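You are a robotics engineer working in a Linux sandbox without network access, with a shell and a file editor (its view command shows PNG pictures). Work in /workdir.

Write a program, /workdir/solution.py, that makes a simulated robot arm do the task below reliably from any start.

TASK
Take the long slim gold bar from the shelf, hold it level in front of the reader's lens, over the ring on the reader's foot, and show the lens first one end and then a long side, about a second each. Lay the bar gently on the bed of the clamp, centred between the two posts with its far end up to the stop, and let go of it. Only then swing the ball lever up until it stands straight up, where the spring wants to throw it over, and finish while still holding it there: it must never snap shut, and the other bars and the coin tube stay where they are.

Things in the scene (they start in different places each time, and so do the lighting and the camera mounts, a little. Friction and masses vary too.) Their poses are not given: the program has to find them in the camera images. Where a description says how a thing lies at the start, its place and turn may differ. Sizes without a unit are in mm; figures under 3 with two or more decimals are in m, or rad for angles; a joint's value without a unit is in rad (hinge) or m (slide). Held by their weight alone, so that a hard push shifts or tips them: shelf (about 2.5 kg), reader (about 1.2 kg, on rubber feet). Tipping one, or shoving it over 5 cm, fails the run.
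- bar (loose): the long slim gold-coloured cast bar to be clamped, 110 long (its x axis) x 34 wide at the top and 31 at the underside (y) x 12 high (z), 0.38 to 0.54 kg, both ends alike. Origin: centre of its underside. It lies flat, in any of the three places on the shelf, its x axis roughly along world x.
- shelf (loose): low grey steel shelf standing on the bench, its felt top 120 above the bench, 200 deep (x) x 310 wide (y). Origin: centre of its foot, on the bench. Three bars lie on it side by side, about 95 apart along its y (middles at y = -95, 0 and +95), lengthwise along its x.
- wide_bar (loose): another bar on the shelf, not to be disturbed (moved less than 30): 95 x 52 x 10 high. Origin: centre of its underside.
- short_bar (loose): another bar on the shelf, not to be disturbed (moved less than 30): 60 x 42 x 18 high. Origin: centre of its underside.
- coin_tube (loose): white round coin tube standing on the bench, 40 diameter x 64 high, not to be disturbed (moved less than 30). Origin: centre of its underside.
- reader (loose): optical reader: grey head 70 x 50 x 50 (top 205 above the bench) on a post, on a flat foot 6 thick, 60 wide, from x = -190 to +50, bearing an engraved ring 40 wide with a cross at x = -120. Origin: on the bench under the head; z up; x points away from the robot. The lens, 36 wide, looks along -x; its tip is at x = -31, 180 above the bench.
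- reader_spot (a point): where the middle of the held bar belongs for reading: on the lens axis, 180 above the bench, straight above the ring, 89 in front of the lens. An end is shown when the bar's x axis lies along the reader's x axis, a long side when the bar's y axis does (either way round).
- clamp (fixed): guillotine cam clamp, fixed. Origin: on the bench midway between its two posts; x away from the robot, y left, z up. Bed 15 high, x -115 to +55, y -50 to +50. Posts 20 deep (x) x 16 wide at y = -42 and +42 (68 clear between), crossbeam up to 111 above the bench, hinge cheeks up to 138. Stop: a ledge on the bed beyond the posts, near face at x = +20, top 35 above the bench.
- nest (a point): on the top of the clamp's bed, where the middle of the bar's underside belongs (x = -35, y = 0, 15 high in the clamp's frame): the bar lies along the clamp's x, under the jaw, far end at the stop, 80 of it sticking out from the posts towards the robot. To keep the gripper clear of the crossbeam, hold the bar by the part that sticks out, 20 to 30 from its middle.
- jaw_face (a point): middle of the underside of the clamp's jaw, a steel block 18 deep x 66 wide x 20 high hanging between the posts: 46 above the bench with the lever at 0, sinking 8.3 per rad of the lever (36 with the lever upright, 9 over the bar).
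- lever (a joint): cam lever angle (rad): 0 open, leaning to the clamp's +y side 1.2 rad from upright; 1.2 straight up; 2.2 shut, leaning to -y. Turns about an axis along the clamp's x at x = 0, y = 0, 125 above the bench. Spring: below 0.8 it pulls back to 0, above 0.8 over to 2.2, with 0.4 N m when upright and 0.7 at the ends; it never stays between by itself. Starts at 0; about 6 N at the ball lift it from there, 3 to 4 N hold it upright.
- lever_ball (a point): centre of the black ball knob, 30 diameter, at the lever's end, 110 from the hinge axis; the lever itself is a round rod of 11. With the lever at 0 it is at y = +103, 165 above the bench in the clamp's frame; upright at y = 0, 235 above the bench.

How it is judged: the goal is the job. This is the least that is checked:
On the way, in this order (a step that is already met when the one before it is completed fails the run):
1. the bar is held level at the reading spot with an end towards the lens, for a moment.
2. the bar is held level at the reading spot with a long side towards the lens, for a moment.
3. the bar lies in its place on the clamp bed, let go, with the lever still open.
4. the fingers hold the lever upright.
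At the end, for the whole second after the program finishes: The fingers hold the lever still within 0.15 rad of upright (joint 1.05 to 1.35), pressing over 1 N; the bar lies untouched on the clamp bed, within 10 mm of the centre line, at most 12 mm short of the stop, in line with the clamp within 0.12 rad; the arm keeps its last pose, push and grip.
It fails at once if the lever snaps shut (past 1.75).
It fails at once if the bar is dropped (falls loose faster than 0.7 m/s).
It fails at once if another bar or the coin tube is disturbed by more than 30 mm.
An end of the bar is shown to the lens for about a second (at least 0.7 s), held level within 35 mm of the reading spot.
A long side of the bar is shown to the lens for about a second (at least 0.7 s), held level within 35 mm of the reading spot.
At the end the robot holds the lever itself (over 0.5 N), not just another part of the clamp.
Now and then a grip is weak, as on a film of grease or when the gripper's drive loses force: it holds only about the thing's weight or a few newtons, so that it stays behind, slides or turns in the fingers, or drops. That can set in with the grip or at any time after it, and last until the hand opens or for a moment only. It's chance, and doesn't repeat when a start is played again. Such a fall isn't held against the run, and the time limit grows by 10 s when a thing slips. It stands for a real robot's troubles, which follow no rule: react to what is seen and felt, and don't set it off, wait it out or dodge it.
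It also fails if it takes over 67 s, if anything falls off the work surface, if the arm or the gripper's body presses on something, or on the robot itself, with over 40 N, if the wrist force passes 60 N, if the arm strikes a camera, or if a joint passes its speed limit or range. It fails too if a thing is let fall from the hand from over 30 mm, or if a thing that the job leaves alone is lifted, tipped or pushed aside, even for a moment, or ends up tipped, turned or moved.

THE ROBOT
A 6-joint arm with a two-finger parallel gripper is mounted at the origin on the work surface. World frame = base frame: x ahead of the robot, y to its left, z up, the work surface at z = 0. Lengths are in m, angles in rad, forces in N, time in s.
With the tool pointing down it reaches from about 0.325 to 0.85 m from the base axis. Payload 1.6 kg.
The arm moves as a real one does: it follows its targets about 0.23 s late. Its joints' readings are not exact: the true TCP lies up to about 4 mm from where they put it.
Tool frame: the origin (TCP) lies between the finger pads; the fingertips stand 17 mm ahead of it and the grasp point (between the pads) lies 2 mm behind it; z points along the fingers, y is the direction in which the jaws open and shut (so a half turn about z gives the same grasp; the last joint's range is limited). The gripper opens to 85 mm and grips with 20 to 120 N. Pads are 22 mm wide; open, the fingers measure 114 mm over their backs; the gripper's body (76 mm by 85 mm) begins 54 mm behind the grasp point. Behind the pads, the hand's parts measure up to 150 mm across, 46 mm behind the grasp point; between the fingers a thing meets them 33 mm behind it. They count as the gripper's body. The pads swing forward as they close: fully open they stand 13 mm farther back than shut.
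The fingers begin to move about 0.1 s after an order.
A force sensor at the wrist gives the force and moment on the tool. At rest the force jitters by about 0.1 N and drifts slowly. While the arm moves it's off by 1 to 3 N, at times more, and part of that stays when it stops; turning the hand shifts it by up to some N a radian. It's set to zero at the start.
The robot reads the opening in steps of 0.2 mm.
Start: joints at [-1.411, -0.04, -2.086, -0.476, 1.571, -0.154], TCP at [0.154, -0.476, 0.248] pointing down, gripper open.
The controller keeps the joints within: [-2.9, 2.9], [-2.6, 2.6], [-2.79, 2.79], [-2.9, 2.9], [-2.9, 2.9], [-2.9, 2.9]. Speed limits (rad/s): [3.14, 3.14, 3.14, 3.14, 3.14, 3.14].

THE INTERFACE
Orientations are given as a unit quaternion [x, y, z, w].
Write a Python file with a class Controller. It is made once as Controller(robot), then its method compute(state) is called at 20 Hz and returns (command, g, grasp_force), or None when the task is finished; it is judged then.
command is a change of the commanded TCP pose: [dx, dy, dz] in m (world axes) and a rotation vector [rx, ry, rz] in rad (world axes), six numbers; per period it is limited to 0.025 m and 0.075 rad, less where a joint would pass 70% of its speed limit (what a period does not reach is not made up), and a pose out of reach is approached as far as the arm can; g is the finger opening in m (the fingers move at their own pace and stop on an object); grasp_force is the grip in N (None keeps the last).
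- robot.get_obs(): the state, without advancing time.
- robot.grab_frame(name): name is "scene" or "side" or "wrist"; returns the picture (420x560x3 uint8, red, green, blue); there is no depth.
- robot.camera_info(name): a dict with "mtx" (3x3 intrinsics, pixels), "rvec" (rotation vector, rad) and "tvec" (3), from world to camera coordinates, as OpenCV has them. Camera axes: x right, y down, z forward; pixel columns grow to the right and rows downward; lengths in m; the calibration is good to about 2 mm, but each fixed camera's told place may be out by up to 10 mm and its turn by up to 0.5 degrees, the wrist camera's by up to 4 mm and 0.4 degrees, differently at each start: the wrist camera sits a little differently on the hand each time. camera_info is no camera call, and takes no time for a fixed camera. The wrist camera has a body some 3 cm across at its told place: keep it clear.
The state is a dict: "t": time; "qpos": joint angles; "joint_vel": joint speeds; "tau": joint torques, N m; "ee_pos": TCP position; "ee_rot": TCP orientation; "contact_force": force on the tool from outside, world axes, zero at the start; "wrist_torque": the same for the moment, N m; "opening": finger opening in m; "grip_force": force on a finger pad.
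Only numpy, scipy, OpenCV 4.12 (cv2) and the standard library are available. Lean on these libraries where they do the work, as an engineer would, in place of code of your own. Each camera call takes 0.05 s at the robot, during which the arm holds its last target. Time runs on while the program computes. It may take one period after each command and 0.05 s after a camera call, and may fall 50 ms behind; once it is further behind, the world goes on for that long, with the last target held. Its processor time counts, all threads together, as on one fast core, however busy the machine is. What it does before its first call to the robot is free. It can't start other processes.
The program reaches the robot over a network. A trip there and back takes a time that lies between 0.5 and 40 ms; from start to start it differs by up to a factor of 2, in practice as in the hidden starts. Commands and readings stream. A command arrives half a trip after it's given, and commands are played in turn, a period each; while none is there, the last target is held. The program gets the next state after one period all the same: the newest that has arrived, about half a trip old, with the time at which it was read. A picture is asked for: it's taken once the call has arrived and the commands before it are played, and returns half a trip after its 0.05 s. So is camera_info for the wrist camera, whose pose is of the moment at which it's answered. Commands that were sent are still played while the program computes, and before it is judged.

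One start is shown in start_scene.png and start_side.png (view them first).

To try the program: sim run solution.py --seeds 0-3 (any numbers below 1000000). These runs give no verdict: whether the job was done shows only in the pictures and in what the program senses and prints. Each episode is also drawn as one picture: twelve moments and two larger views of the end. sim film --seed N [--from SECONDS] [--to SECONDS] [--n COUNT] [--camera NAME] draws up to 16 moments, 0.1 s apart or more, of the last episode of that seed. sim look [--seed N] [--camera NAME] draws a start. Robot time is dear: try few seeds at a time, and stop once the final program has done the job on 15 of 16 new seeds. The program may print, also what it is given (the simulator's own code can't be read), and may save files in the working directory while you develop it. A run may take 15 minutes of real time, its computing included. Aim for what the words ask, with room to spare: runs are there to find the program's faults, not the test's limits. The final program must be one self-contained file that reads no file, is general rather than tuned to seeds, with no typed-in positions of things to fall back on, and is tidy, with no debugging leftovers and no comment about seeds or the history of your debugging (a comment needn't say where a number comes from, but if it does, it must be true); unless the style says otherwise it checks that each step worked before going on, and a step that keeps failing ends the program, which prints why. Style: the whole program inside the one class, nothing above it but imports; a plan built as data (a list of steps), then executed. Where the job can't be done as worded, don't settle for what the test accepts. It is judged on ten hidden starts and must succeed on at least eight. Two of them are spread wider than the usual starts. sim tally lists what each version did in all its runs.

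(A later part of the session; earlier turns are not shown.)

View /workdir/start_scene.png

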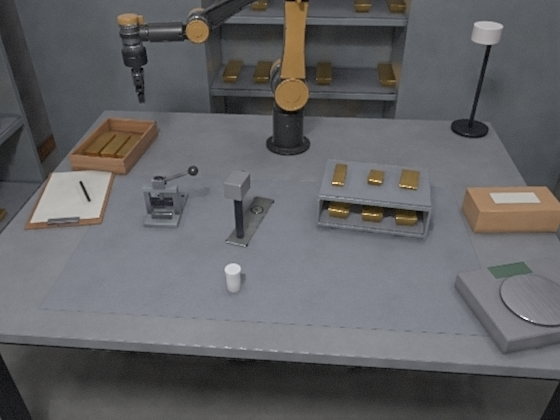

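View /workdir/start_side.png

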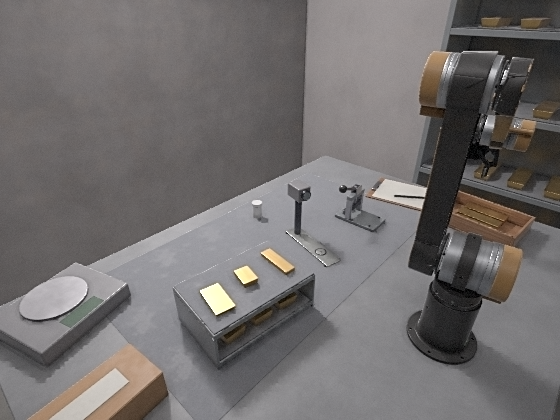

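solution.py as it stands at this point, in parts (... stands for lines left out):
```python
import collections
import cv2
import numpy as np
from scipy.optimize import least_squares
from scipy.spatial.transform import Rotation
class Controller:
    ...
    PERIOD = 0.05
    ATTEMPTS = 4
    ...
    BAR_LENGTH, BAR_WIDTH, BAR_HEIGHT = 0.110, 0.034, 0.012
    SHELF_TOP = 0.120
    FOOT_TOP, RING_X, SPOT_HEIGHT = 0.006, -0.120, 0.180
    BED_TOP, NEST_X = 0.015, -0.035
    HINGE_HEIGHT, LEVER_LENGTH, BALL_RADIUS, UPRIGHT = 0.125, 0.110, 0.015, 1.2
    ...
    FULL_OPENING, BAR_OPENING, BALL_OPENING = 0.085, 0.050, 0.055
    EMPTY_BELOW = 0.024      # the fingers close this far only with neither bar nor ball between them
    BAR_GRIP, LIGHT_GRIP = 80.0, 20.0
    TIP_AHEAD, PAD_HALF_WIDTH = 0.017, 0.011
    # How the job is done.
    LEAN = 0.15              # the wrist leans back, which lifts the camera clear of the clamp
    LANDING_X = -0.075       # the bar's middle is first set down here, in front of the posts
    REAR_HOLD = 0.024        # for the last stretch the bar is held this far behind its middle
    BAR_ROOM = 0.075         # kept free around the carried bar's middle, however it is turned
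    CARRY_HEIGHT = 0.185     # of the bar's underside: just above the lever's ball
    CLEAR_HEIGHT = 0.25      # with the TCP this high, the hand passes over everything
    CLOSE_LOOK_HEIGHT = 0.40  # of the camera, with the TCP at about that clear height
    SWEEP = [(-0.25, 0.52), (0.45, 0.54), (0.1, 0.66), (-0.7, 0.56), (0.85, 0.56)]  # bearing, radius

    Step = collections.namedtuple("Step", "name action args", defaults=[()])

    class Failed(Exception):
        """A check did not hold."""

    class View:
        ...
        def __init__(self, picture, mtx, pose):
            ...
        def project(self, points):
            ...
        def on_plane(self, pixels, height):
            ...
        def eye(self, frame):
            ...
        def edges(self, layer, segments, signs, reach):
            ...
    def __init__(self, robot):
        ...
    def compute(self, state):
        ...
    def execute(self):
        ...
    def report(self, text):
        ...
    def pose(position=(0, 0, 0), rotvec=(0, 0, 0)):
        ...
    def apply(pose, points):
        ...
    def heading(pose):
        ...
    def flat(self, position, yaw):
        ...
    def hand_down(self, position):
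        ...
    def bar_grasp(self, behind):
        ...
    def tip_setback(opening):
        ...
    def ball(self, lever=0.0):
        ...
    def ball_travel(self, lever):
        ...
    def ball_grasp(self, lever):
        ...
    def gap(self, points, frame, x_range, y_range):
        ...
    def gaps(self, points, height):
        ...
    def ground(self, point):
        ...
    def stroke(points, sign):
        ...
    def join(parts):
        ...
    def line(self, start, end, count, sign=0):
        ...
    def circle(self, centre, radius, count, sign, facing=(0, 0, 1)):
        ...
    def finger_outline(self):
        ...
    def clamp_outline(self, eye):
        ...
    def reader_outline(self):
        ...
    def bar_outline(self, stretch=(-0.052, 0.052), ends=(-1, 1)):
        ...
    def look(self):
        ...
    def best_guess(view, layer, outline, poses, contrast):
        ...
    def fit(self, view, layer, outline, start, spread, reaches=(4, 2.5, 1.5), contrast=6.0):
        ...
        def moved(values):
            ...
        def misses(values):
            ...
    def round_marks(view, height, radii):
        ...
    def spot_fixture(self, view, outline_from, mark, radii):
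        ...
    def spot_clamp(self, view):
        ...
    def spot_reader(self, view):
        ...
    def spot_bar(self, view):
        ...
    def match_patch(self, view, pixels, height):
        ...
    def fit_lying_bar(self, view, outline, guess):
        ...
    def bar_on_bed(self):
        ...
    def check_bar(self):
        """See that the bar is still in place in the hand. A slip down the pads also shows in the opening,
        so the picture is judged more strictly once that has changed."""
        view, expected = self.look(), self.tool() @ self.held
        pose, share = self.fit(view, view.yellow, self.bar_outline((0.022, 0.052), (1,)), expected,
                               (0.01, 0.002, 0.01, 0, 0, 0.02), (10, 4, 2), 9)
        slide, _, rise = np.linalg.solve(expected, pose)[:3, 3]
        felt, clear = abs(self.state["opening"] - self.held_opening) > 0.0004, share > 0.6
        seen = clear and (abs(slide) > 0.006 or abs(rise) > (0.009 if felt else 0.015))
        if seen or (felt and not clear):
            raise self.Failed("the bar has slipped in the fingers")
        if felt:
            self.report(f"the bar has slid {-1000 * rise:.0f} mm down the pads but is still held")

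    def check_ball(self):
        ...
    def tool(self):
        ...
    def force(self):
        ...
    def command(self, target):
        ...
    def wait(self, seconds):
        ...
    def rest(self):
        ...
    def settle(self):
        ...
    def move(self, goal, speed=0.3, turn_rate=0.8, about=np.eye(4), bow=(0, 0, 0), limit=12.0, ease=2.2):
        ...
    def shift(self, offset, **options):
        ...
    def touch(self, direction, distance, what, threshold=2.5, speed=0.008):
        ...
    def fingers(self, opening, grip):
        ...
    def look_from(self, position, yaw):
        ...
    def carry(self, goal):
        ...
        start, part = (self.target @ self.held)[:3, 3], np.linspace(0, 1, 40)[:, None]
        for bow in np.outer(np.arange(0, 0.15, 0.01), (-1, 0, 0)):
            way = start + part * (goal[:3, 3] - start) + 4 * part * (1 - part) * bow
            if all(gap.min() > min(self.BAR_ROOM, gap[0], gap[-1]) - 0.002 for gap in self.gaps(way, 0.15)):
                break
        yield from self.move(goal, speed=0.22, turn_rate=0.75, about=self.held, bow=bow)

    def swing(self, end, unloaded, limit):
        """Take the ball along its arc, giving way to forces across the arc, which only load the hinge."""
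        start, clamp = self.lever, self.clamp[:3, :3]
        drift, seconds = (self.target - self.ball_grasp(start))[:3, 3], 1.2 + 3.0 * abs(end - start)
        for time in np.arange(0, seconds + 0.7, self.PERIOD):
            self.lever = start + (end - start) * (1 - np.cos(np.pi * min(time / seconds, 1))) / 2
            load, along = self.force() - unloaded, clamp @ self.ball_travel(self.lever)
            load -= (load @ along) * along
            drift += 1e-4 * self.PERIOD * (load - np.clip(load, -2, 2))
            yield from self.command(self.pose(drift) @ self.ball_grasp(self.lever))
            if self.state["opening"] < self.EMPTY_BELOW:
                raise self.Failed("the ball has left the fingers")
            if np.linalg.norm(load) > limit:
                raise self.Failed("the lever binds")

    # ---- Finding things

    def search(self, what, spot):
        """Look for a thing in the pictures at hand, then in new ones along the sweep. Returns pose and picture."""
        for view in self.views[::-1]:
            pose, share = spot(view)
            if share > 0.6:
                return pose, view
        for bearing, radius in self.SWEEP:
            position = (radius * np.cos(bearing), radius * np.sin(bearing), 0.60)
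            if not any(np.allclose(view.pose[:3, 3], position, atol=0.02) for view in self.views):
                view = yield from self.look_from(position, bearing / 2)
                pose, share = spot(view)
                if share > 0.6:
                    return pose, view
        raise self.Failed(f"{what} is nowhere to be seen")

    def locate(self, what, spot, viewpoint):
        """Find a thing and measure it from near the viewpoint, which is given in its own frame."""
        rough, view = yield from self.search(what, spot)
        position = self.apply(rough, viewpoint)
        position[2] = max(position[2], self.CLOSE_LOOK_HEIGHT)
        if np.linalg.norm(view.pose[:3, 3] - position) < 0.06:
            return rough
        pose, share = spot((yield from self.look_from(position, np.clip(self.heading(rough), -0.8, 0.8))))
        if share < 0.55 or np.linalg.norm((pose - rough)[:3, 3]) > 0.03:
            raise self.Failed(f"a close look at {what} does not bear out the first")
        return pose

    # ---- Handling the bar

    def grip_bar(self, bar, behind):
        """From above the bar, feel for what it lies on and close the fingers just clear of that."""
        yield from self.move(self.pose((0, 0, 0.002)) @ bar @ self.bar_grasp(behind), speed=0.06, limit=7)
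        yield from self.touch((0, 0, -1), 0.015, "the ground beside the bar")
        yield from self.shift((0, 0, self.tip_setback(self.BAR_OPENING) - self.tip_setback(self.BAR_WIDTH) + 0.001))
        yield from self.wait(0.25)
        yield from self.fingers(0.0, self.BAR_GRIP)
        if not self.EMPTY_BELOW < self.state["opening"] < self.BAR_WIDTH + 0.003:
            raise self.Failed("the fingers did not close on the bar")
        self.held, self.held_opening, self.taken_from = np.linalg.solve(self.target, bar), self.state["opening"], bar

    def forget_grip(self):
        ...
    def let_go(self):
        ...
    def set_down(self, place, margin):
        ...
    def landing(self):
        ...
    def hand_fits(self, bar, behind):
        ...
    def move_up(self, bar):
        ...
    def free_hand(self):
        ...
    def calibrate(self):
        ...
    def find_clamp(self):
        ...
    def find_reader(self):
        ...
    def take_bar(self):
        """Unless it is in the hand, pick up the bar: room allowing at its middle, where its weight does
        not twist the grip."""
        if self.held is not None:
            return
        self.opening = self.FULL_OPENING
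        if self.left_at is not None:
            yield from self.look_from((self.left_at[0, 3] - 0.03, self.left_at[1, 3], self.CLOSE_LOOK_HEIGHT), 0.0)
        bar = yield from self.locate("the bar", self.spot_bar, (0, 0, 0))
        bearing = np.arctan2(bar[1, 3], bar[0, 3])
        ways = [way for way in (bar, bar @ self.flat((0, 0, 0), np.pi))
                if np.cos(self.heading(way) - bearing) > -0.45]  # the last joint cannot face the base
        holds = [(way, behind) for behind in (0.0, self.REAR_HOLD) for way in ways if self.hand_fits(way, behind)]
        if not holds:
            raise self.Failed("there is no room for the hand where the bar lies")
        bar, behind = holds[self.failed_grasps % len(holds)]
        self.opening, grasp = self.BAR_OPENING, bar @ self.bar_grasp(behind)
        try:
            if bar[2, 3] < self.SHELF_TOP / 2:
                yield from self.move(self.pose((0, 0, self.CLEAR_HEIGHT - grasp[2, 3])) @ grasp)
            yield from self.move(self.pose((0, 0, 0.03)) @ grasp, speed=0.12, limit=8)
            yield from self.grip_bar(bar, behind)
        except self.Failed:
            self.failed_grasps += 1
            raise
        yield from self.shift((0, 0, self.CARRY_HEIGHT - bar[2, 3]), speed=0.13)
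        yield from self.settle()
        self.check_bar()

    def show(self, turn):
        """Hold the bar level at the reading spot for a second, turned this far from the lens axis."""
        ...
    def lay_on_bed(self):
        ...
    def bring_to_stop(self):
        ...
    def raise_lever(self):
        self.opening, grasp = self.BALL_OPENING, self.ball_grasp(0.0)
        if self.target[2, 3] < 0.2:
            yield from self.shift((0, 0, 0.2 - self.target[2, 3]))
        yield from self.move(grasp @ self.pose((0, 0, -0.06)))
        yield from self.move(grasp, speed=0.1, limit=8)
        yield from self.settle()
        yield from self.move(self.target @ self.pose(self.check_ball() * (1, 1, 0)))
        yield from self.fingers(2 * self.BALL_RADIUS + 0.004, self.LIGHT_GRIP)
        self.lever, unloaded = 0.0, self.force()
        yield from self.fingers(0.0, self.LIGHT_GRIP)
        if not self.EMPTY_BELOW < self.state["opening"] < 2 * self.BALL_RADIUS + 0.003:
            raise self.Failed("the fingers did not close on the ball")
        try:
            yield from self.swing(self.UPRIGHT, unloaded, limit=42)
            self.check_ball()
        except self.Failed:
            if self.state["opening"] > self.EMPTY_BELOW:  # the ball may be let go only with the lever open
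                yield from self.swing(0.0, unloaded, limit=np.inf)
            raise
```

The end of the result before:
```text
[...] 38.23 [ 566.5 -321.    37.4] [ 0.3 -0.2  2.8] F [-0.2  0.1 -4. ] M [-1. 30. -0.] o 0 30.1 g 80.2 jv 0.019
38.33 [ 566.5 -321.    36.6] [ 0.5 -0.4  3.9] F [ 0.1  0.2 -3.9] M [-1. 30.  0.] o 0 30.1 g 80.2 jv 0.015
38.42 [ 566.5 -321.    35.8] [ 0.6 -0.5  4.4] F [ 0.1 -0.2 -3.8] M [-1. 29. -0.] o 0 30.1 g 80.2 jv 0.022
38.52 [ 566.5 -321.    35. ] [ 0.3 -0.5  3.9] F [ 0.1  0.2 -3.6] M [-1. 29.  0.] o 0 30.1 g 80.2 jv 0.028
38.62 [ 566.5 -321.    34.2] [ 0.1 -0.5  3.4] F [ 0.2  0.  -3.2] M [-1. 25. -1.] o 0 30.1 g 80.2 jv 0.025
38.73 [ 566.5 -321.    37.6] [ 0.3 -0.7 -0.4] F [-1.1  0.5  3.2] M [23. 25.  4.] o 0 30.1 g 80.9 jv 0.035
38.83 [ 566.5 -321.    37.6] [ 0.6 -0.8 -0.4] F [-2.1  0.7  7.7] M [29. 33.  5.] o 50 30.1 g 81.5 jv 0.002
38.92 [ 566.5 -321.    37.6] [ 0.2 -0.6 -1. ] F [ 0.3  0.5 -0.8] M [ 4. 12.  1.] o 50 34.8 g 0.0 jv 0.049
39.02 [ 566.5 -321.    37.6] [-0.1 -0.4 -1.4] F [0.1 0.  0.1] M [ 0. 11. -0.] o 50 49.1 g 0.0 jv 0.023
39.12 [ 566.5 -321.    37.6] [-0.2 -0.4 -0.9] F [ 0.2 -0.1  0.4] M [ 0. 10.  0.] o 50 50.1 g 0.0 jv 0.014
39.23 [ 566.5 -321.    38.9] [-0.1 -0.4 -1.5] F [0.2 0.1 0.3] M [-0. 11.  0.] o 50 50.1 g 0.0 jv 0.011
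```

```bash
cd /workdir; python3 - <<'E'
s=open('solution.py').read()
def rep(a,b):
    global s
    assert s.count(a)==1,(a,s.count(a)); s=s.replace(a,b)
a=s.index("    def search(");b=s.index("    # ---- Handling the bar")
s=s[:a]+'''    def locate(self, what, spot, viewpoint):
        """Find a thing in the pictures at hand, or in new ones along the sweep. A sighting counts
        only if it is made, or borne out, from near the viewpoint, which is given in the thing's frame."""
        unread = list(self.views)
        sweep = [((radius * np.cos(bearing), radius * np.sin(bearing), self.SWEEP_HEIGHT), bearing / 2)
                 for bearing, radius in self.SWEEP]
        sweep = [stop for stop in sweep if not any(np.allclose(view.pose[:3, 3], stop[0], atol=0.02) for view in unread)]
        while unread or sweep:
            view = unread.pop() if unread else (yield from self.look_from(*sweep.pop(0)))
            for _ in range(3):
                pose, share = spot(view)
                if share < 0.58:
                    break
                position = self.apply(pose, viewpoint)
                position[2] = max(position[2], self.CLOSE_LOOK_HEIGHT)
                if np.linalg.norm(view.pose[:3, 3] - position) < 0.05:
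                    return pose
                view = yield from self.look_from(position, np.clip(self.heading(pose), -0.8, 0.8))
        raise self.Failed(f"{what} is nowhere to be seen")

'''+s[b:]
rep('''    CLOSE_LOOK_HEIGHT = 0.40  # of the camera, with the TCP at about that clear height
''','''    CLOSE_LOOK_HEIGHT, SWEEP_HEIGHT = 0.40, 0.60  # of the camera; the first leaves the TCP just clear
''')
rep("def swing(self, end, unloaded, limit):","def swing(self, end, unloaded):")
rep('''            if np.linalg.norm(load) > limit:
                raise self.Failed("the lever binds")
''','''            if end > start and np.linalg.norm(load) > 42:
                raise self.Failed("the lever binds")
            if end > start and self.state["opening"] > 2 * self.BALL_RADIUS + 0.005:
                raise self.Failed("the ball is forcing the fingers open")
''')
rep("self.swing(self.UPRIGHT, unloaded, limit=42)","self.swing(self.UPRIGHT, unloaded)")
rep("self.swing(0.0, unloaded, limit=np.inf)","self.swing(0.0, unloaded)")
rep('''speed=0.13)
        yield from self.settle()
        self.check_bar()
''','''speed=0.13)
        yield from self.settle()
        self.check_bar()
        if self.state["grip_force"] < self.BAR_GRIP / 2:
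            raise self.Failed("the grip on the bar is weak")
''')
rep("self.report(f\"the bar has slid {-1000 * rise:.0f} mm down the pads but is still held\")","self.report(f\"the bar sits about {-1000 * rise:.0f} mm lower on the pads but is still held\")")
open('solution.py','w').write(s)
E
python3 -c "
import pickle,glob,numpy as np
for f in sorted(glob.glob('d/s_*')):
    d=pickle.load(open(f,'rb')); L=d['log'][-100:]
    if 'raise' in d['txt'][-1][1]: print(round(min(s[0]['grip_force'] for s in L),1),round(max(s[0]['opening'] for s in L)*1000,1),end=' | ')
"; awk 'length>120{print FILENAME": "FNR" "length}' solution.py; cat solution.py
```

```text
23.9 28.6 | 24.7 28.6 | 24.0 28.6 | 24.1 28.6 | 24.1 28.6 | 23.9 28.6 | 24.3 28.6 | 23.6 28.6 | 23.8 28.6 | 23.6 28.6 | 25.0 28.6 | solution.py: 169 121
solution.py: 538 121
import collections

import cv2
import numpy as np
from scipy.optimize import least_squares
from scipy.spatial.transform import Rotation


class Controller:
    """Shows the slim bar to the reader, lays it in the clamp and holds the lever upright.

    Everything is found with the wrist camera, by fitting known outlines to edges in its pictures;
    heights and the clamp's stop are found by touch. Poses are 4x4 matrices. The steps of the plan
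    are generators that yield one command per period and raise Failed when a check does not hold.
    """

    PERIOD = 0.05
    ATTEMPTS = 4

    # The things, each in its own frame.
    BAR_LENGTH, BAR_WIDTH, BAR_HEIGHT = 0.110, 0.034, 0.012
    SHELF_TOP = 0.120
    FOOT_TOP, RING_X, SPOT_HEIGHT = 0.006, -0.120, 0.180
    BED_TOP, NEST_X = 0.015, -0.035
    HINGE_HEIGHT, LEVER_LENGTH, BALL_RADIUS, UPRIGHT = 0.125, 0.110, 0.015, 1.2

    # The hand.
    FULL_OPENING, BAR_OPENING, BALL_OPENING = 0.085, 0.050, 0.055
    EMPTY_BELOW = 0.024      # the fingers close this far only with neither bar nor ball between them
    BAR_GRIP, LIGHT_GRIP = 80.0, 20.0
    TIP_AHEAD, PAD_HALF_WIDTH = 0.017, 0.011

    # How the job is done.
    LEAN = 0.15              # the wrist leans back, which lifts the camera clear of the clamp
    LANDING_X = -0.075       # the bar's middle is first set down here, in front of the posts
    REAR_HOLD = 0.024        # for the last stretch the bar is held this far behind its middle
    BAR_ROOM = 0.075         # kept free around the carried bar's middle, however it is turned
    CARRY_HEIGHT = 0.185     # of the bar's underside: just above the lever's ball
    CLEAR_HEIGHT = 0.25      # with the TCP this high, the hand passes over everything
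    CLOSE_LOOK_HEIGHT, SWEEP_HEIGHT = 0.40, 0.60  # of the camera; the first leaves the TCP just clear
    SWEEP = [(-0.25, 0.52), (0.45, 0.54), (0.1, 0.66), (-0.7, 0.56), (0.85, 0.56)]  # bearing, radius

    Step = collections.namedtuple("Step", "name action args", defaults=[()])

    class Failed(Exception):
        """A check did not hold."""

    class View:
        """A wrist picture with the pose of the camera that took it."""

        def __init__(self, picture, mtx, pose):
            self.mtx, self.pose = mtx, pose
            self.red, self.green, self.blue = cv2.split(cv2.GaussianBlur(picture.astype(np.float32), (0, 0), 0.7))
            self.grey = (self.red + self.green + self.blue) / 3
            self.glare = np.maximum(np.minimum(self.red, self.green) - 210, 0)
            self.yellow = np.minimum(self.red - self.blue, 55)  # capped, to hide the highlights within a bar
            self.gold = np.minimum(self.yellow + 0.5 * self.glare, 55)  # also where a bar glares white

        def project(self, points):
            rays = (points - self.pose[:3, 3]) @ self.pose[:3, :3] @ self.mtx.T
            return rays[..., :2] / np.maximum(rays[..., 2:], 1e-3)

        def on_plane(self, pixels, height):
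            """The world points, at the given height, that these pixels show."""
            rays = np.c_[pixels, np.ones(len(pixels))] @ (self.pose[:3, :3] @ np.linalg.inv(self.mtx)).T
            return self.pose[:3, 3] + rays * (height - self.pose[2, 3]) / rays[:, 2:]

        def eye(self, frame):
            """The camera's place in the given frame."""
            return np.linalg.solve(frame, self.pose[:, 3])[:3]

        def edges(self, layer, segments, signs, reach):
            """Middle and normal of each projected segment, and the edge strength along that normal,
            in half pixels from -reach to +reach."""
            ends = self.project(segments)
            middle, along = ends.mean(axis=-2), ends[..., 1, :] - ends[..., 0, :]
            normal = along[..., ::-1] * [-1, 1] / (np.linalg.norm(along, axis=-1, keepdims=True) + 1e-9)
            offsets = np.arange(-reach - 1, reach + 1.1, 0.5)
            at = (middle[..., None, :] + normal[..., None, :] * offsets[:, None]).astype(np.float32)
            profile = cv2.remap(layer, at.reshape(-1, len(signs) * len(offsets), 2), None, cv2.INTER_LINEAR,
                                borderMode=cv2.BORDER_REPLICATE).reshape(at.shape[:-1])
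            rise = profile[..., 4:] - profile[..., :-4]
            strength = np.where(signs[:, None] == 0, np.abs(rise), np.maximum(signs[:, None] * rise, 0))
            inside = np.all((middle > 2) & (middle < np.array(layer.shape[::-1]) - 3), axis=-1)
            return middle, normal, strength * inside[..., None]

    def __init__(self, robot):
        cv2.setNumThreads(1)
        self.robot = robot
        self.state = None
        self.target = None       # the commanded TCP pose
        self.opening, self.grip = self.FULL_OPENING, self.LIGHT_GRIP
        self.mtx = None
        self.mount = None        # the camera's pose in the tool's frame
        self.views = []          # pictures from above that still show the scene as it is
        self.clamp = self.reader = None
        self.held = None         # the bar's pose in the tool's frame, while it is held
        self.held_opening = None
        self.taken_from = None   # where the bar lay before it was picked up
        self.left_at = None      # where the bar last left the fingers
        self.failed_grasps = 0
        self.lever = 0.0         # the angle to which the hand has taken the lever
        self.plan = [
            self.Step("calibrate the wrist camera", self.calibrate),
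            self.Step("find the clamp", self.find_clamp),
            self.Step("find the reader", self.find_reader),
            self.Step("take the bar", self.take_bar),
            self.Step("show an end", self.show, (0.0,)),
            self.Step("show a long side", self.show, (np.pi / 2,)),
            self.Step("lay the bar on the clamp's bed", self.lay_on_bed),
            self.Step("bring the bar up to the stop", self.bring_to_stop),
            self.Step("raise the lever", self.raise_lever),
        ]
        self.commands = self.execute()

    def compute(self, state):
        self.state = state
        if self.target is None:
            self.target = self.tool()
        command = next(self.commands, None)
        return None if command is None else (command, self.opening, self.grip)

    def execute(self):
        """Run the plan. After a failed step the hand is freed and the step is tried again."""
        for step in self.plan:
            for attempt in range(self.ATTEMPTS):
                try:
                    if attempt:
                        yield from self.free_hand()
                    yield from step.action(*step.args)
                    self.report(f"done: {step.name}")
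                    break
                except self.Failed as why:
                    reason = str(why)
                    self.report(f"could not {step.name}: {reason}")
            else:
                self.report(f"giving up after {self.ATTEMPTS} attempts to {step.name}: {reason}")
                return

    def report(self, text):
        print(f"{self.state['t']:5.1f} s  {text}")

    # ---- Geometry

    @staticmethod
    def pose(position=(0, 0, 0), rotvec=(0, 0, 0)):
        matrix = np.eye(4)
        matrix[:3, :3] = cv2.Rodrigues(np.array(rotvec, float))[0]
        matrix[:3, 3] = position
        return matrix

    @staticmethod
    def apply(pose, points):
        return np.asarray(points) @ pose[:3, :3].T + pose[:3, 3]

    @staticmethod
    def heading(pose):
        return np.arctan2(pose[1, 0], pose[0, 0])

    def flat(self, position, yaw):
        return self.pose(position, (0, 0, yaw))

    def hand_down(self, position):
        """Fingers down, the camera towards +x, the wrist leaning back towards -x."""
        return self.pose(position, (0, -self.LEAN, 0)) @ self.pose(rotvec=(np.pi, 0, 0))

    def bar_grasp(self, behind):
        """The hand in the bar's frame, the given distance behind its middle, the tips at its underside."""
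        return self.hand_down((-behind, 0, self.TIP_AHEAD * np.cos(self.LEAN) + self.PAD_HALF_WIDTH * np.sin(self.LEAN)))

    @staticmethod
    def tip_setback(opening):
        """How far the fingers' linkage draws the tips back from where they stand when shut."""
        link, inset = 0.057, 0.006
        return np.sqrt(link ** 2 - inset ** 2) - np.sqrt(link ** 2 - (opening / 2 - inset) ** 2)

    def ball(self, lever=0.0):
        """The centre of the ball in the clamp's frame."""
        lean = self.UPRIGHT - lever
        return np.array([0, self.LEVER_LENGTH * np.sin(lean), self.HINGE_HEIGHT + self.LEVER_LENGTH * np.cos(lean)])

    def ball_travel(self, lever):
        """The direction in which the ball moves, in the clamp's frame."""
        return np.array([0, -np.cos(self.UPRIGHT - lever), np.sin(self.UPRIGHT - lever)])

    def ball_grasp(self, lever):
        """The hand on the ball. The jaws turn with the lever, halfway between the hinge axis and the
        ball's travel: nothing slides, a pad backs the ball, and the hand keeps off the reader's side."""
        jaws = self.ball_travel(lever) + (1, 0, 0)
        fingers = (jaws[2], 0.2 * jaws[2], -jaws[0])
        turn = Rotation.align_vectors([-jaws, fingers], [(0, 1, 0), (0, 0, 1)], weights=[np.inf, 1])[0]
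        return self.clamp @ self.pose(self.ball(lever), turn.as_rotvec())

    def gap(self, points, frame, x_range, y_range):
        """The level distance from world points to a rectangle given in the frame; 0 inside it."""
        local = self.apply(np.linalg.inv(frame), points)[..., :2]
        return np.linalg.norm(local - np.clip(local, *zip(x_range, y_range)), axis=-1)

    def gaps(self, points, height):
        """The gaps from world points to each of the things that stand taller than this height."""
        things = [(0.205, self.reader, (-0.031, 0.052), (-0.025, 0.025)),   # the reader's head and lens
                  (0.180, self.clamp, (-0.015, 0.015), (0.020, 0.118)),     # the open lever
                  (0.138, self.clamp, (-0.013, 0.030), (-0.050, 0.050))]    # the clamp's frame
        return np.array([self.gap(points, *footprint) for top, *footprint in things if top > height])

    def ground(self, point):
        """The height of what lies under a point away from the shelf: clamp's bed, reader's foot or bench."""
        if self.gap(point, self.clamp, (-0.115, 0.055), (-0.05, 0.05)) == 0:
            return self.BED_TOP
        return self.FOOT_TOP if self.gap(point, self.reader, (-0.19, 0.05), (-0.03, 0.03)) == 0 else 0.0

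    # ---- Outlines: short segments with a sign each (1: darker on its left, -1: lighter, 0: either)

    @staticmethod
    def stroke(points, sign):
        return np.stack([points[:-1], points[1:]], axis=1), np.full(len(points) - 1, sign)

    @staticmethod
    def join(parts):
        return tuple(np.concatenate(column) for column in zip(*parts))

    def line(self, start, end, count, sign=0):
        return self.stroke(np.linspace(start, end, count + 1), sign)

    def circle(self, centre, radius, count, sign, facing=(0, 0, 1)):
        turn = Rotation.align_vectors([facing], [(0, 0, 1)])[0]
        angles = np.linspace(0, 2 * np.pi, count + 1)
        rim = np.c_[np.cos(angles), np.sin(angles), 0 * angles] * radius / np.cos(np.pi / count)
        return self.stroke(centre + turn.apply(rim), sign)

    def finger_outline(self):
        half, tip = self.state["opening"] / 2, self.TIP_AHEAD - self.tip_setback(self.state["opening"])
        w = self.PAD_HALF_WIDTH - 0.0013  # the pads look a little narrower than their stated width
        parts = []
        for side in (-1, 1):
            y = side * half
            parts += [self.line((w, y + side * 0.006, tip), (w, y + side * 0.001, tip), 6, side),
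                      self.line((w - 0.002, y, tip), (0.002 - w, y, tip), 10, side),
                      self.line((-w, y, tip - 0.004), (-w, y, tip - 0.022), 10, side)]
        return self.join(parts)

    def clamp_outline(self, eye):
        """Ball, lever rod, hinge cheeks, the bed and its two bolts, as seen from the eye."""
        ball, hinge, z = self.ball(), np.array([0, 0, self.HINGE_HEIGHT]), self.BED_TOP
        across = np.cross(ball - hinge, eye - ball)
        across *= 0.0055 / np.linalg.norm(across)
        parts = [self.circle(ball, self.BALL_RADIUS, 36, 1, eye - ball),
                 self.line((-0.115, -0.045, z), (-0.115, 0.045, z), 14)]
        for side in (-1, 1):
            parts += [self.circle((-0.090, side * 0.038, z + 0.001), 0.005, 14, 1),
                      self.line((-0.110, side * 0.05, z), (-0.035, side * 0.05, z), 10),
                      self.line(hinge + 0.25 * (ball - hinge) + side * across,
                                hinge + 0.80 * (ball - hinge) + side * across, 8),
                      self.line((side * 0.008, -0.012, 0.138), (side * 0.008, 0.012, 0.138), 5)]
        return self.join(parts)

    def reader_outline(self):
        """The foot and its ring."""
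        z, ring = self.FOOT_TOP, (self.RING_X, 0, self.FOOT_TOP)
        return self.join([self.circle(ring, 0.020, 24, 1), self.circle(ring, 0.0165, 20, -1),
                          self.line((-0.19, -0.025, z), (-0.19, 0.025, z), 8),
                          self.line((-0.18, 0.03, z), (-0.02, 0.03, z), 24),
                          self.line((-0.18, -0.03, z), (-0.02, -0.03, z), 24)])

    def bar_outline(self, stretch=(-0.052, 0.052), ends=(-1, 1)):
        """The rim of the top face: the given stretch of both sides, and the given ends."""
        bevel = 0.0003
        x, y, z = self.BAR_LENGTH / 2 - bevel, self.BAR_WIDTH / 2 - bevel, self.BAR_HEIGHT
        parts = [self.line((stretch[0], side * y, z), (stretch[1], side * y, z), 18, side) for side in (-1, 1)]
        parts += [self.line((end * x, -0.012, z), (end * x, 0.012, z), 14, -end) for end in ends]
        return self.join(parts)

    # ---- Vision. A match is a pose and the share of the outline that lies on edges there.

    def look(self):
        picture = self.robot.grab_frame("wrist")
        self.state = self.robot.get_obs()
        return self.View(picture, self.mtx, self.tool() @ self.mount)

    @staticmethod
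    def best_guess(view, layer, outline, poses, contrast):
        """The pose, of many, that puts the outline on the clearest edges."""
        (segments, signs), poses = outline, np.array(poses)
        placed = np.einsum("kij,nej->knei", poses[:, :3, :3], segments) + poses[:, None, None, :3, 3]
        strength = view.edges(layer, placed, signs, 1.5)[2].max(axis=-1)
        return poses[np.argmax(np.minimum(strength, contrast).mean(axis=-1))]

    def fit(self, view, layer, outline, start, spread, reaches=(4, 2.5, 1.5), contrast=6.0):
        """Pull the outline onto the edges and return the match.

        spread is the error expected in start, as shift and turn in its own axes; 0 holds that freedom.
< truncated lines 294-477 >
...ong the direction until something pushes back, then return to where it was met."""
        yield from self.settle()
        direction, unloaded, met_at = np.array(direction, float), self.force(), self.state["ee_pos"]
        for _ in range(int(distance / speed / self.PERIOD) + 5):
            yield from self.command(self.pose(direction * speed * self.PERIOD) @ self.target)
            push = (unloaded - self.force()) @ direction
            if push > threshold:
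                yield from self.command(self.pose((met_at - self.target[:3, 3]) @ direction * direction) @ self.target)
                return
            if push < threshold - 1.5:
                met_at = self.state["ee_pos"]
        raise self.Failed(f"{what} was not felt where it should be")

    def fingers(self, opening, grip):
        self.opening, self.grip = opening, grip
        yield from self.wait(0.25)
        for _ in range(20):
            before = self.state["opening"]
            yield from self.wait(0.1)
            if abs(self.state["opening"] - before) < 0.0003:
                break

    def look_from(self, position, yaw):
        """Take a picture straight down from this place, with the given bearing at its top."""
        yield from self.move(self.flat(position, yaw - np.pi / 2) @ self.pose(rotvec=(np.pi, 0, 0)), about=self.mount)
        yield from self.settle()
        self.views.append(self.look())
        return self.views[-1]

    def carry(self, goal):
        """Take the bar to the goal, on a way bent towards the robot as far as the tall things require."""
        start, part = (self.target @ self.held)[:3, 3], np.linspace(0, 1, 40)[:, None]
        for bow in np.outer(np.arange(0, 0.15, 0.01), (-1, 0, 0)):
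            way = start + part * (goal[:3, 3] - start) + 4 * part * (1 - part) * bow
            if all(gap.min() > min(self.BAR_ROOM, gap[0], gap[-1]) - 0.002 for gap in self.gaps(way, 0.15)):
                break
        yield from self.move(goal, speed=0.22, turn_rate=0.75, about=self.held, bow=bow)

    def swing(self, end, unloaded):
        """Take the ball along its arc, giving way to forces across the arc, which only load the hinge."""
        start, clamp = self.lever, self.clamp[:3, :3]
        drift, seconds = (self.target - self.ball_grasp(start))[:3, 3], 1.2 + 3.0 * abs(end - start)
        for time in np.arange(0, seconds + 0.7, self.PERIOD):
            self.lever = start + (end - start) * (1 - np.cos(np.pi * min(time / seconds, 1))) / 2
            load, along = self.force() - unloaded, clamp @ self.ball_travel(self.lever)
            load -= (load @ along) * along
            drift += 1e-4 * self.PERIOD * (load - np.clip(load, -2, 2))
            yield from self.command(self.pose(drift) @ self.ball_grasp(self.lever))
            if self.state["opening"] < self.EMPTY_BELOW:
                raise self.Failed("the ball has left the fingers")
            if end > start and np.linalg.norm(load) > 42:
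                raise self.Failed("the lever binds")
            if end > start and self.state["opening"] > 2 * self.BALL_RADIUS + 0.005:
                raise self.Failed("the ball is forcing the fingers open")

    # ---- Finding things

    def locate(self, what, spot, viewpoint):
        """Find a thing in the pictures at hand, or in new ones along the sweep. A sighting counts
        only if it is made, or borne out, from near the viewpoint, which is given in the thing's frame."""
        unread = list(self.views)
        sweep = [((radius * np.cos(bearing), radius * np.sin(bearing), self.SWEEP_HEIGHT), bearing / 2)
                 for bearing, radius in self.SWEEP]
        sweep = [stop for stop in sweep if not any(np.allclose(view.pose[:3, 3], stop[0], atol=0.02) for view in unread)]
        while unread or sweep:
            view = unread.pop() if unread else (yield from self.look_from(*sweep.pop(0)))
            for _ in range(3):
                pose, share = spot(view)
                if share < 0.58:
                    break
                position = self.apply(pose, viewpoint)
                position[2] = max(position[2], self.CLOSE_LOOK_HEIGHT)
                if np.linalg.norm(view.pose[:3, 3] - position) < 0.05:
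                    return pose
                view = yield from self.look_from(position, np.clip(self.heading(pose), -0.8, 0.8))
        raise self.Failed(f"{what} is nowhere to be seen")

    # ---- Handling the bar

    def grip_bar(self, bar, behind):
        """From above the bar, feel for what it lies on and close the fingers just clear of that."""
        yield from self.move(self.pose((0, 0, 0.002)) @ bar @ self.bar_grasp(behind), speed=0.06, limit=7)
        yield from self.touch((0, 0, -1), 0.015, "the ground beside the bar")
        yield from self.shift((0, 0, self.tip_setback(self.BAR_OPENING) - self.tip_setback(self.BAR_WIDTH) + 0.001))
        yield from self.wait(0.25)
        yield from self.fingers(0.0, self.BAR_GRIP)
        if not self.EMPTY_BELOW < self.state["opening"] < self.BAR_WIDTH + 0.003:
            raise self.Failed("the fingers did not close on the bar")
        self.held, self.held_opening, self.taken_from = np.linalg.solve(self.target, bar), self.state["opening"], bar

    def forget_grip(self):
        if self.held is not None:
            self.left_at, self.held = self.tool() @ self.held, None
        self.views.clear()

    def let_go(self):
        """Open the fingers and lift them a little off the bar."""
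        self.forget_grip()
        yield from self.fingers(self.BAR_OPENING, self.LIGHT_GRIP)
        yield from self.shift((0, 0, 0.025), limit=np.inf)

    def set_down(self, place, margin):
        """Lower the bar onto the place until that bears its weight, feeling the last stretch, and let go."""
        yield from self.move(self.pose((0, 0, margin)) @ place, speed=0.15, about=self.held, limit=8)
        yield from self.touch((0, 0, -1), margin + 0.010, "the ground under the bar", 5.0, max(0.010, margin / 2.5))
        yield from self.let_go()

    def landing(self):
        return self.clamp @ self.pose((self.LANDING_X, 0, self.BED_TOP))

    def hand_fits(self, bar, behind):
        """Whether the hand can come straight down to this grasp past the reader and the clamp."""
        parts = [(-0.018, 0, 0.048, 0.05),                                   # x, y, radius, height of: the body,
                 (-0.008, -0.05, 0.022, 0.0), (-0.008, 0.05, 0.022, 0.0),    # the fingers
                 (0.065, 0.013, 0.018, 0.14)]                                # and the camera
        return all(self.gaps(self.apply(bar, (x - behind, y, 0)), height).min() > radius + 0.007
                   for x, y, radius, height in parts)

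    def move_up(self, bar):
        """Take the bar, given in the clamp's frame, by the part that sticks out, and feel it up to the stop."""
        yield from self.move(self.pose((0, 0, 0.02)) @ self.clamp @ bar @ self.bar_grasp(self.REAR_HOLD))
        yield from self.grip_bar(self.clamp @ bar, self.REAR_HOLD)
        forward, near_stop = self.clamp[:3, 0], self.NEST_X - 0.005
        try:
            for x in (min(bar[0, 3], near_stop), near_stop):
                goal = self.clamp @ self.pose((x, 0, self.BED_TOP + 0.004))
                yield from self.move(goal, speed=0.05, about=self.held, limit=14)
            yield from self.touch(forward, 0.012, "the stop", speed=0.006)
            yield from self.shift(-0.001 * forward)
            yield from self.touch((0, 0, -1), 0.008, "the clamp's bed", threshold=4.5)
        except self.Failed as why:
            self.report(f"{why}; leaving the bar on the bed for another look")
        yield from self.let_go()

    def free_hand(self):
        """After a failure: put down the bar if it is still held, open the fingers and rise clear."""
        yield from self.rest()
        if self.held is not None:
            bar = self.target @ self.held
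            places = [self.landing(), self.taken_from]
            place = min(places, key=lambda place: np.linalg.norm((place - bar)[:2, 3]))
            if np.linalg.norm((place - bar)[:2, 3]) > 0.05:
                yield from self.carry(self.flat((*place[:2, 3], self.CARRY_HEIGHT), self.heading(place)))
            yield from self.set_down(place, np.clip(bar[2, 3] - place[2, 3], 0.004, 0.04))
        if self.opening < self.BAR_OPENING:
            yield from self.fingers(self.BAR_OPENING, self.LIGHT_GRIP)
        if self.target[2, 3] < self.CLEAR_HEIGHT:
            yield from self.move(self.target @ self.pose((0, 0, -0.04)), limit=np.inf)
            yield from self.shift((0, 0, max(self.CLEAR_HEIGHT - self.target[2, 3], 0)), limit=np.inf)
        self.views.clear()

    # ---- The steps

    def calibrate(self):
        """Correct the camera's told place on the hand by where it sees the fingertips."""
        yield from self.rest()
        info = self.robot.camera_info("wrist")
        self.mtx = np.array(info["mtx"])
        self.mount = np.linalg.inv(self.pose(np.ravel(info["tvec"]), np.ravel(info["rvec"])) @ self.tool())
        view, tool, outline = self.look(), self.tool(), self.finger_outline()
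        steps = np.arange(-0.008, 0.0081, 0.001)
        guesses = [tool @ self.pose((x, y, z)) for x in steps for y in steps for z in steps[2::3]]
        guess = self.best_guess(view, view.grey, outline, guesses, 60)
        seen, share = self.fit(view, view.grey, outline, guess, (0.005, 0.005, 0.005, 0, 0, 0))
        if share < 0.6:
            yield from self.shift((0.03, 0.03, 0.03))
            raise self.Failed("the fingertips do not stand out in the picture")
        self.mount = np.linalg.solve(seen, tool) @ self.mount

    def find_clamp(self):
        self.clamp = yield from self.locate("the clamp", self.spot_clamp, (-0.06, 0.05, 0.42))

    def find_reader(self):
        self.reader = yield from self.locate("the reader", self.spot_reader, (self.RING_X, 0, 0.46))

    def take_bar(self):
        """Unless it is in the hand, pick up the bar: room allowing at its middle, where its weight does
        not twist the grip."""
        if self.held is not None:
            return
        self.opening = self.FULL_OPENING
        if self.left_at is not None:
            yield from self.look_from((self.left_at[0, 3] - 0.03, self.left_at[1, 3], self.CLOSE_LOOK_HEIGHT), 0.0)
        bar = yield from self.locate("the bar", self.spot_bar, (0, 0, 0))
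        bearing = np.arctan2(bar[1, 3], bar[0, 3])
        ways = [way for way in (bar, bar @ self.flat((0, 0, 0), np.pi))
                if np.cos(self.heading(way) - bearing) > -0.45]  # the last joint cannot face the base
        holds = [(way, behind) for behind in (0.0, self.REAR_HOLD) for way in ways if self.hand_fits(way, behind)]
        if not holds:
            raise self.Failed("there is no room for the hand where the bar lies")
        bar, behind = holds[self.failed_grasps % len(holds)]
        self.opening, grasp = self.BAR_OPENING, bar @ self.bar_grasp(behind)
        try:
            if bar[2, 3] < self.SHELF_TOP / 2:
                yield from self.move(self.pose((0, 0, self.CLEAR_HEIGHT - grasp[2, 3])) @ grasp)
            yield from self.move(self.pose((0, 0, 0.03)) @ grasp, speed=0.12, limit=8)
            yield from self.grip_bar(bar, behind)
        except self.Failed:
            self.failed_grasps += 1
            raise
        yield from self.shift((0, 0, self.CARRY_HEIGHT - bar[2, 3]), speed=0.13)
        yield from self.settle()
        self.check_bar()
        if self.state["grip_force"] < self.BAR_GRIP / 2:
            raise self.Failed("the grip on the bar is weak")

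    def show(self, turn):
        """Hold the bar level at the reading spot for a second, turned this far from the lens axis."""
        yield from self.take_bar()
        spot = self.reader @ self.pose((self.RING_X, 0, self.SPOT_HEIGHT - self.BAR_HEIGHT / 2))
        if self.gaps(spot[:3, 3], spot[2, 3]).min() < self.BAR_ROOM - 0.008:
            spot[2, 3] = self.CARRY_HEIGHT  # the bar would sweep close by the lever's ball: stay above it
        side = 1 if self.heading(np.linalg.solve(spot, self.target @ self.held)) > 0.3 else -1
        yield from self.carry(spot @ self.flat((0, 0, 0), side * turn))
        yield from self.settle()
        self.check_bar()
        yield from self.wait(0.8)
        self.check_bar()

    def lay_on_bed(self):
        yield from self.take_bar()
        yield from self.carry(self.clamp @ self.pose((self.LANDING_X - 0.015, 0, self.CARRY_HEIGHT)))
        yield from self.move(self.pose((0, 0, 0.03)) @ self.landing(), speed=0.17, about=self.held)
        self.check_bar()
        yield from self.set_down(self.landing(), 0.009)

    def bring_to_stop(self):
        """Look at the bar on the clamp's bed, and move it up until it is seen to lie in its place."""
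        for _ in range(self.ATTEMPTS):
            viewpoint = self.clamp @ self.hand_down((self.LANDING_X - 0.045, 0, 0.06))
            if self.target[2, 3] > 0.1:
                yield from self.move(self.pose((0, 0, self.CLEAR_HEIGHT - viewpoint[2, 3])) @ viewpoint)
            yield from self.move(viewpoint, speed=0.15)
            yield from self.settle()
            bar = self.bar_on_bed()
            if bar is None:
                self.report("the bar is not on the clamp's bed")
                yield from self.free_hand()
                yield from self.lay_on_bed()
                continue
            short, aside, askew = self.NEST_X - bar[0, 3], bar[1, 3], self.heading(bar)
            self.report(f"the bar lies {1000 * short:.1f} mm short, {1000 * aside:.1f} mm aside, {askew:.3f} rad askew")
            if short < 0.006 and abs(aside) < 0.006 and abs(askew) < 0.06:
                return
            yield from self.move_up(bar)
        raise self.Failed("the bar does not come to lie in its place")

    def raise_lever(self):
        self.opening, grasp = self.BALL_OPENING, self.ball_grasp(0.0)
        if self.target[2, 3] < 0.2:
            yield from self.shift((0, 0, 0.2 - self.target[2, 3]))
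        yield from self.move(grasp @ self.pose((0, 0, -0.06)))
        yield from self.move(grasp, speed=0.1, limit=8)
        yield from self.settle()
        yield from self.move(self.target @ self.pose(self.check_ball() * (1, 1, 0)))
        yield from self.fingers(2 * self.BALL_RADIUS + 0.004, self.LIGHT_GRIP)
        self.lever, unloaded = 0.0, self.force()
        yield from self.fingers(0.0, self.LIGHT_GRIP)
        if not self.EMPTY_BELOW < self.state["opening"] < 2 * self.BALL_RADIUS + 0.003:
            raise self.Failed("the fingers did not close on the ball")
        try:
            yield from self.swing(self.UPRIGHT, unloaded)
            self.check_ball()
        except self.Failed:
            if self.state["opening"] > self.EMPTY_BELOW:  # the ball may be let go only with the lever open
                yield from self.swing(0.0, unloaded)
            raise
```

```bash
cd /workdir; python3 - <<'E'
s=open('solution.py').read()
def rep(a,b):
    global s
    assert s.count(a)==1,(a,s.count(a)); s=s.replace(a,b)
rep("        return self.hand_down((-behind, 0, self.TIP_AHEAD * np.cos(self.LEAN) + self.PAD_HALF_WIDTH * np.sin(self.LEAN)))\n",
"        height = self.TIP_AHEAD * np.cos(self.LEAN) + self.PAD_HALF_WIDTH * np.sin(self.LEAN)\n        return self.hand_down((-behind, 0, height))\n")
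rep("        sweep = [stop for stop in sweep if not any(np.allclose(view.pose[:3, 3], stop[0], atol=0.02) for view in unread)]\n",
"        sweep = [(position, yaw) for position, yaw in sweep\n                 if not any(np.allclose(view.pose[:3, 3], position, atol=0.02) for view in unread)]\n")
rep("CARRY_HEIGHT = 0.185 ","CARRY_HEIGHT = 0.188 ")
open('solution.py','w').write(s)
E
sim run solution.py --seeds 100-103
```

```text
seed 100: ran (47.78 s, 0.85 s of it while the program computed)
  peaks (forces smoothed over 0.04 s; joint_speed as a share of its limit): {'wrist_N': 17.13, 'joint_speed': 0.52}
  printed:
      0.3 s  done: calibrate the wrist camera
      4.6 s  done: find the clamp
      6.5 s  done: find the reader
     14.5 s  done: take the bar
     17.1 s  done: show an end
     20.6 s  done: show a long side
     26.4 s  done: lay the bar on the clamp's bed
     27.3 s  the bar lies 39.6 mm short, -1.1 mm aside, 0.005 rad askew
     35.5 s  the bar lies 1.7 mm short, -1.4 mm aside, -0.005 rad askew
     35.5 s  done: bring the bar up to the stop
     46.5 s  done: raise the lever
seed 101: ran (48.56 s, 0.78 s of it while the program computed)
  peaks (forces smoothed over 0.04 s; joint_speed as a share of its limit): {'wrist_N': 24.37, 'joint_speed': 0.53}
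  printed:
      0.3 s  done: calibrate the wrist camera
      4.5 s  done: find the clamp
      6.3 s  done: find the reader
     14.3 s  done: take the bar
     17.5 s  done: show an end
     21.0 s  done: show a long side
     27.2 s  done: lay the bar on the clamp's bed
     28.1 s  the bar lies 38.8 mm short, -1.2 mm aside, 0.002 rad askew
     36.3 s  the bar lies 1.2 mm short, -0.5 mm aside, 0.006 rad askew
     36.3 s  done: bring the bar up to the stop
     47.3 s  done: raise the lever
seed 102: ran (47.91 s, 0.83 s of it while the program computed)
  peaks (forces smoothed over 0.04 s; joint_speed as a share of its limit): {'wrist_N': 19.21, 'joint_speed': 0.5}
  printed:
      0.3 s  done: calibrate the wrist camera
      4.6 s  done: find the clamp
      6.4 s  done: find the reader
     14.3 s  done: take the bar
     17.3 s  done: show an end
     19.9 s  the bar sits about 2 mm lower on the pads but is still held
     20.8 s  the bar sits about 2 mm lower on the pads but is still held
     20.8 s  done: show a long side
     24.1 s  the bar sits about 2 mm lower on the pads but is still held
     26.6 s  done: lay the bar on the clamp's bed
     27.5 s  the bar lies 39.9 mm short, -1.5 mm aside, -0.001 rad askew
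     35.7 s  the bar lies 1.8 mm short, -1.0 mm aside, 0.009 rad askew
     35.7 s  done: bring the bar up to the stop
     46.6 s  done: raise the lever
seed 103: ran (46.28 s, 0.85 s of it while the program computed)
  peaks (forces smoothed over 0.04 s; joint_speed as a share of its limit): {'wrist_N': 17.21, 'joint_speed': 0.52}
  printed:
      0.3 s  done: calibrate the wrist camera
      4.5 s  done: find the clamp
      6.2 s  done: find the reader
     12.4 s  done: take the bar
     14.9 s  done: show an end
     18.4 s  done: show a long side
     24.5 s  done: lay the bar on the clamp's bed
     25.5 s  the bar lies 38.7 mm short, -1.2 mm aside, 0.002 rad askew
     34.0 s  the bar lies 0.5 mm short, -1.1 mm aside, -0.001 rad askew
     34.0 s  done: bring the bar up to the stop
     45.0 s  done: raise the lever
seed 100 drawn, picture: /workdir/pics/film_36_100.png
seed 101 drawn, picture: /workdir/pics/film_36_101.png
seed 102 drawn, picture: /workdir/pics/film_36_102.png
seed 103 drawn, picture: /workdir/pics/film_36_103.png
4 run
```

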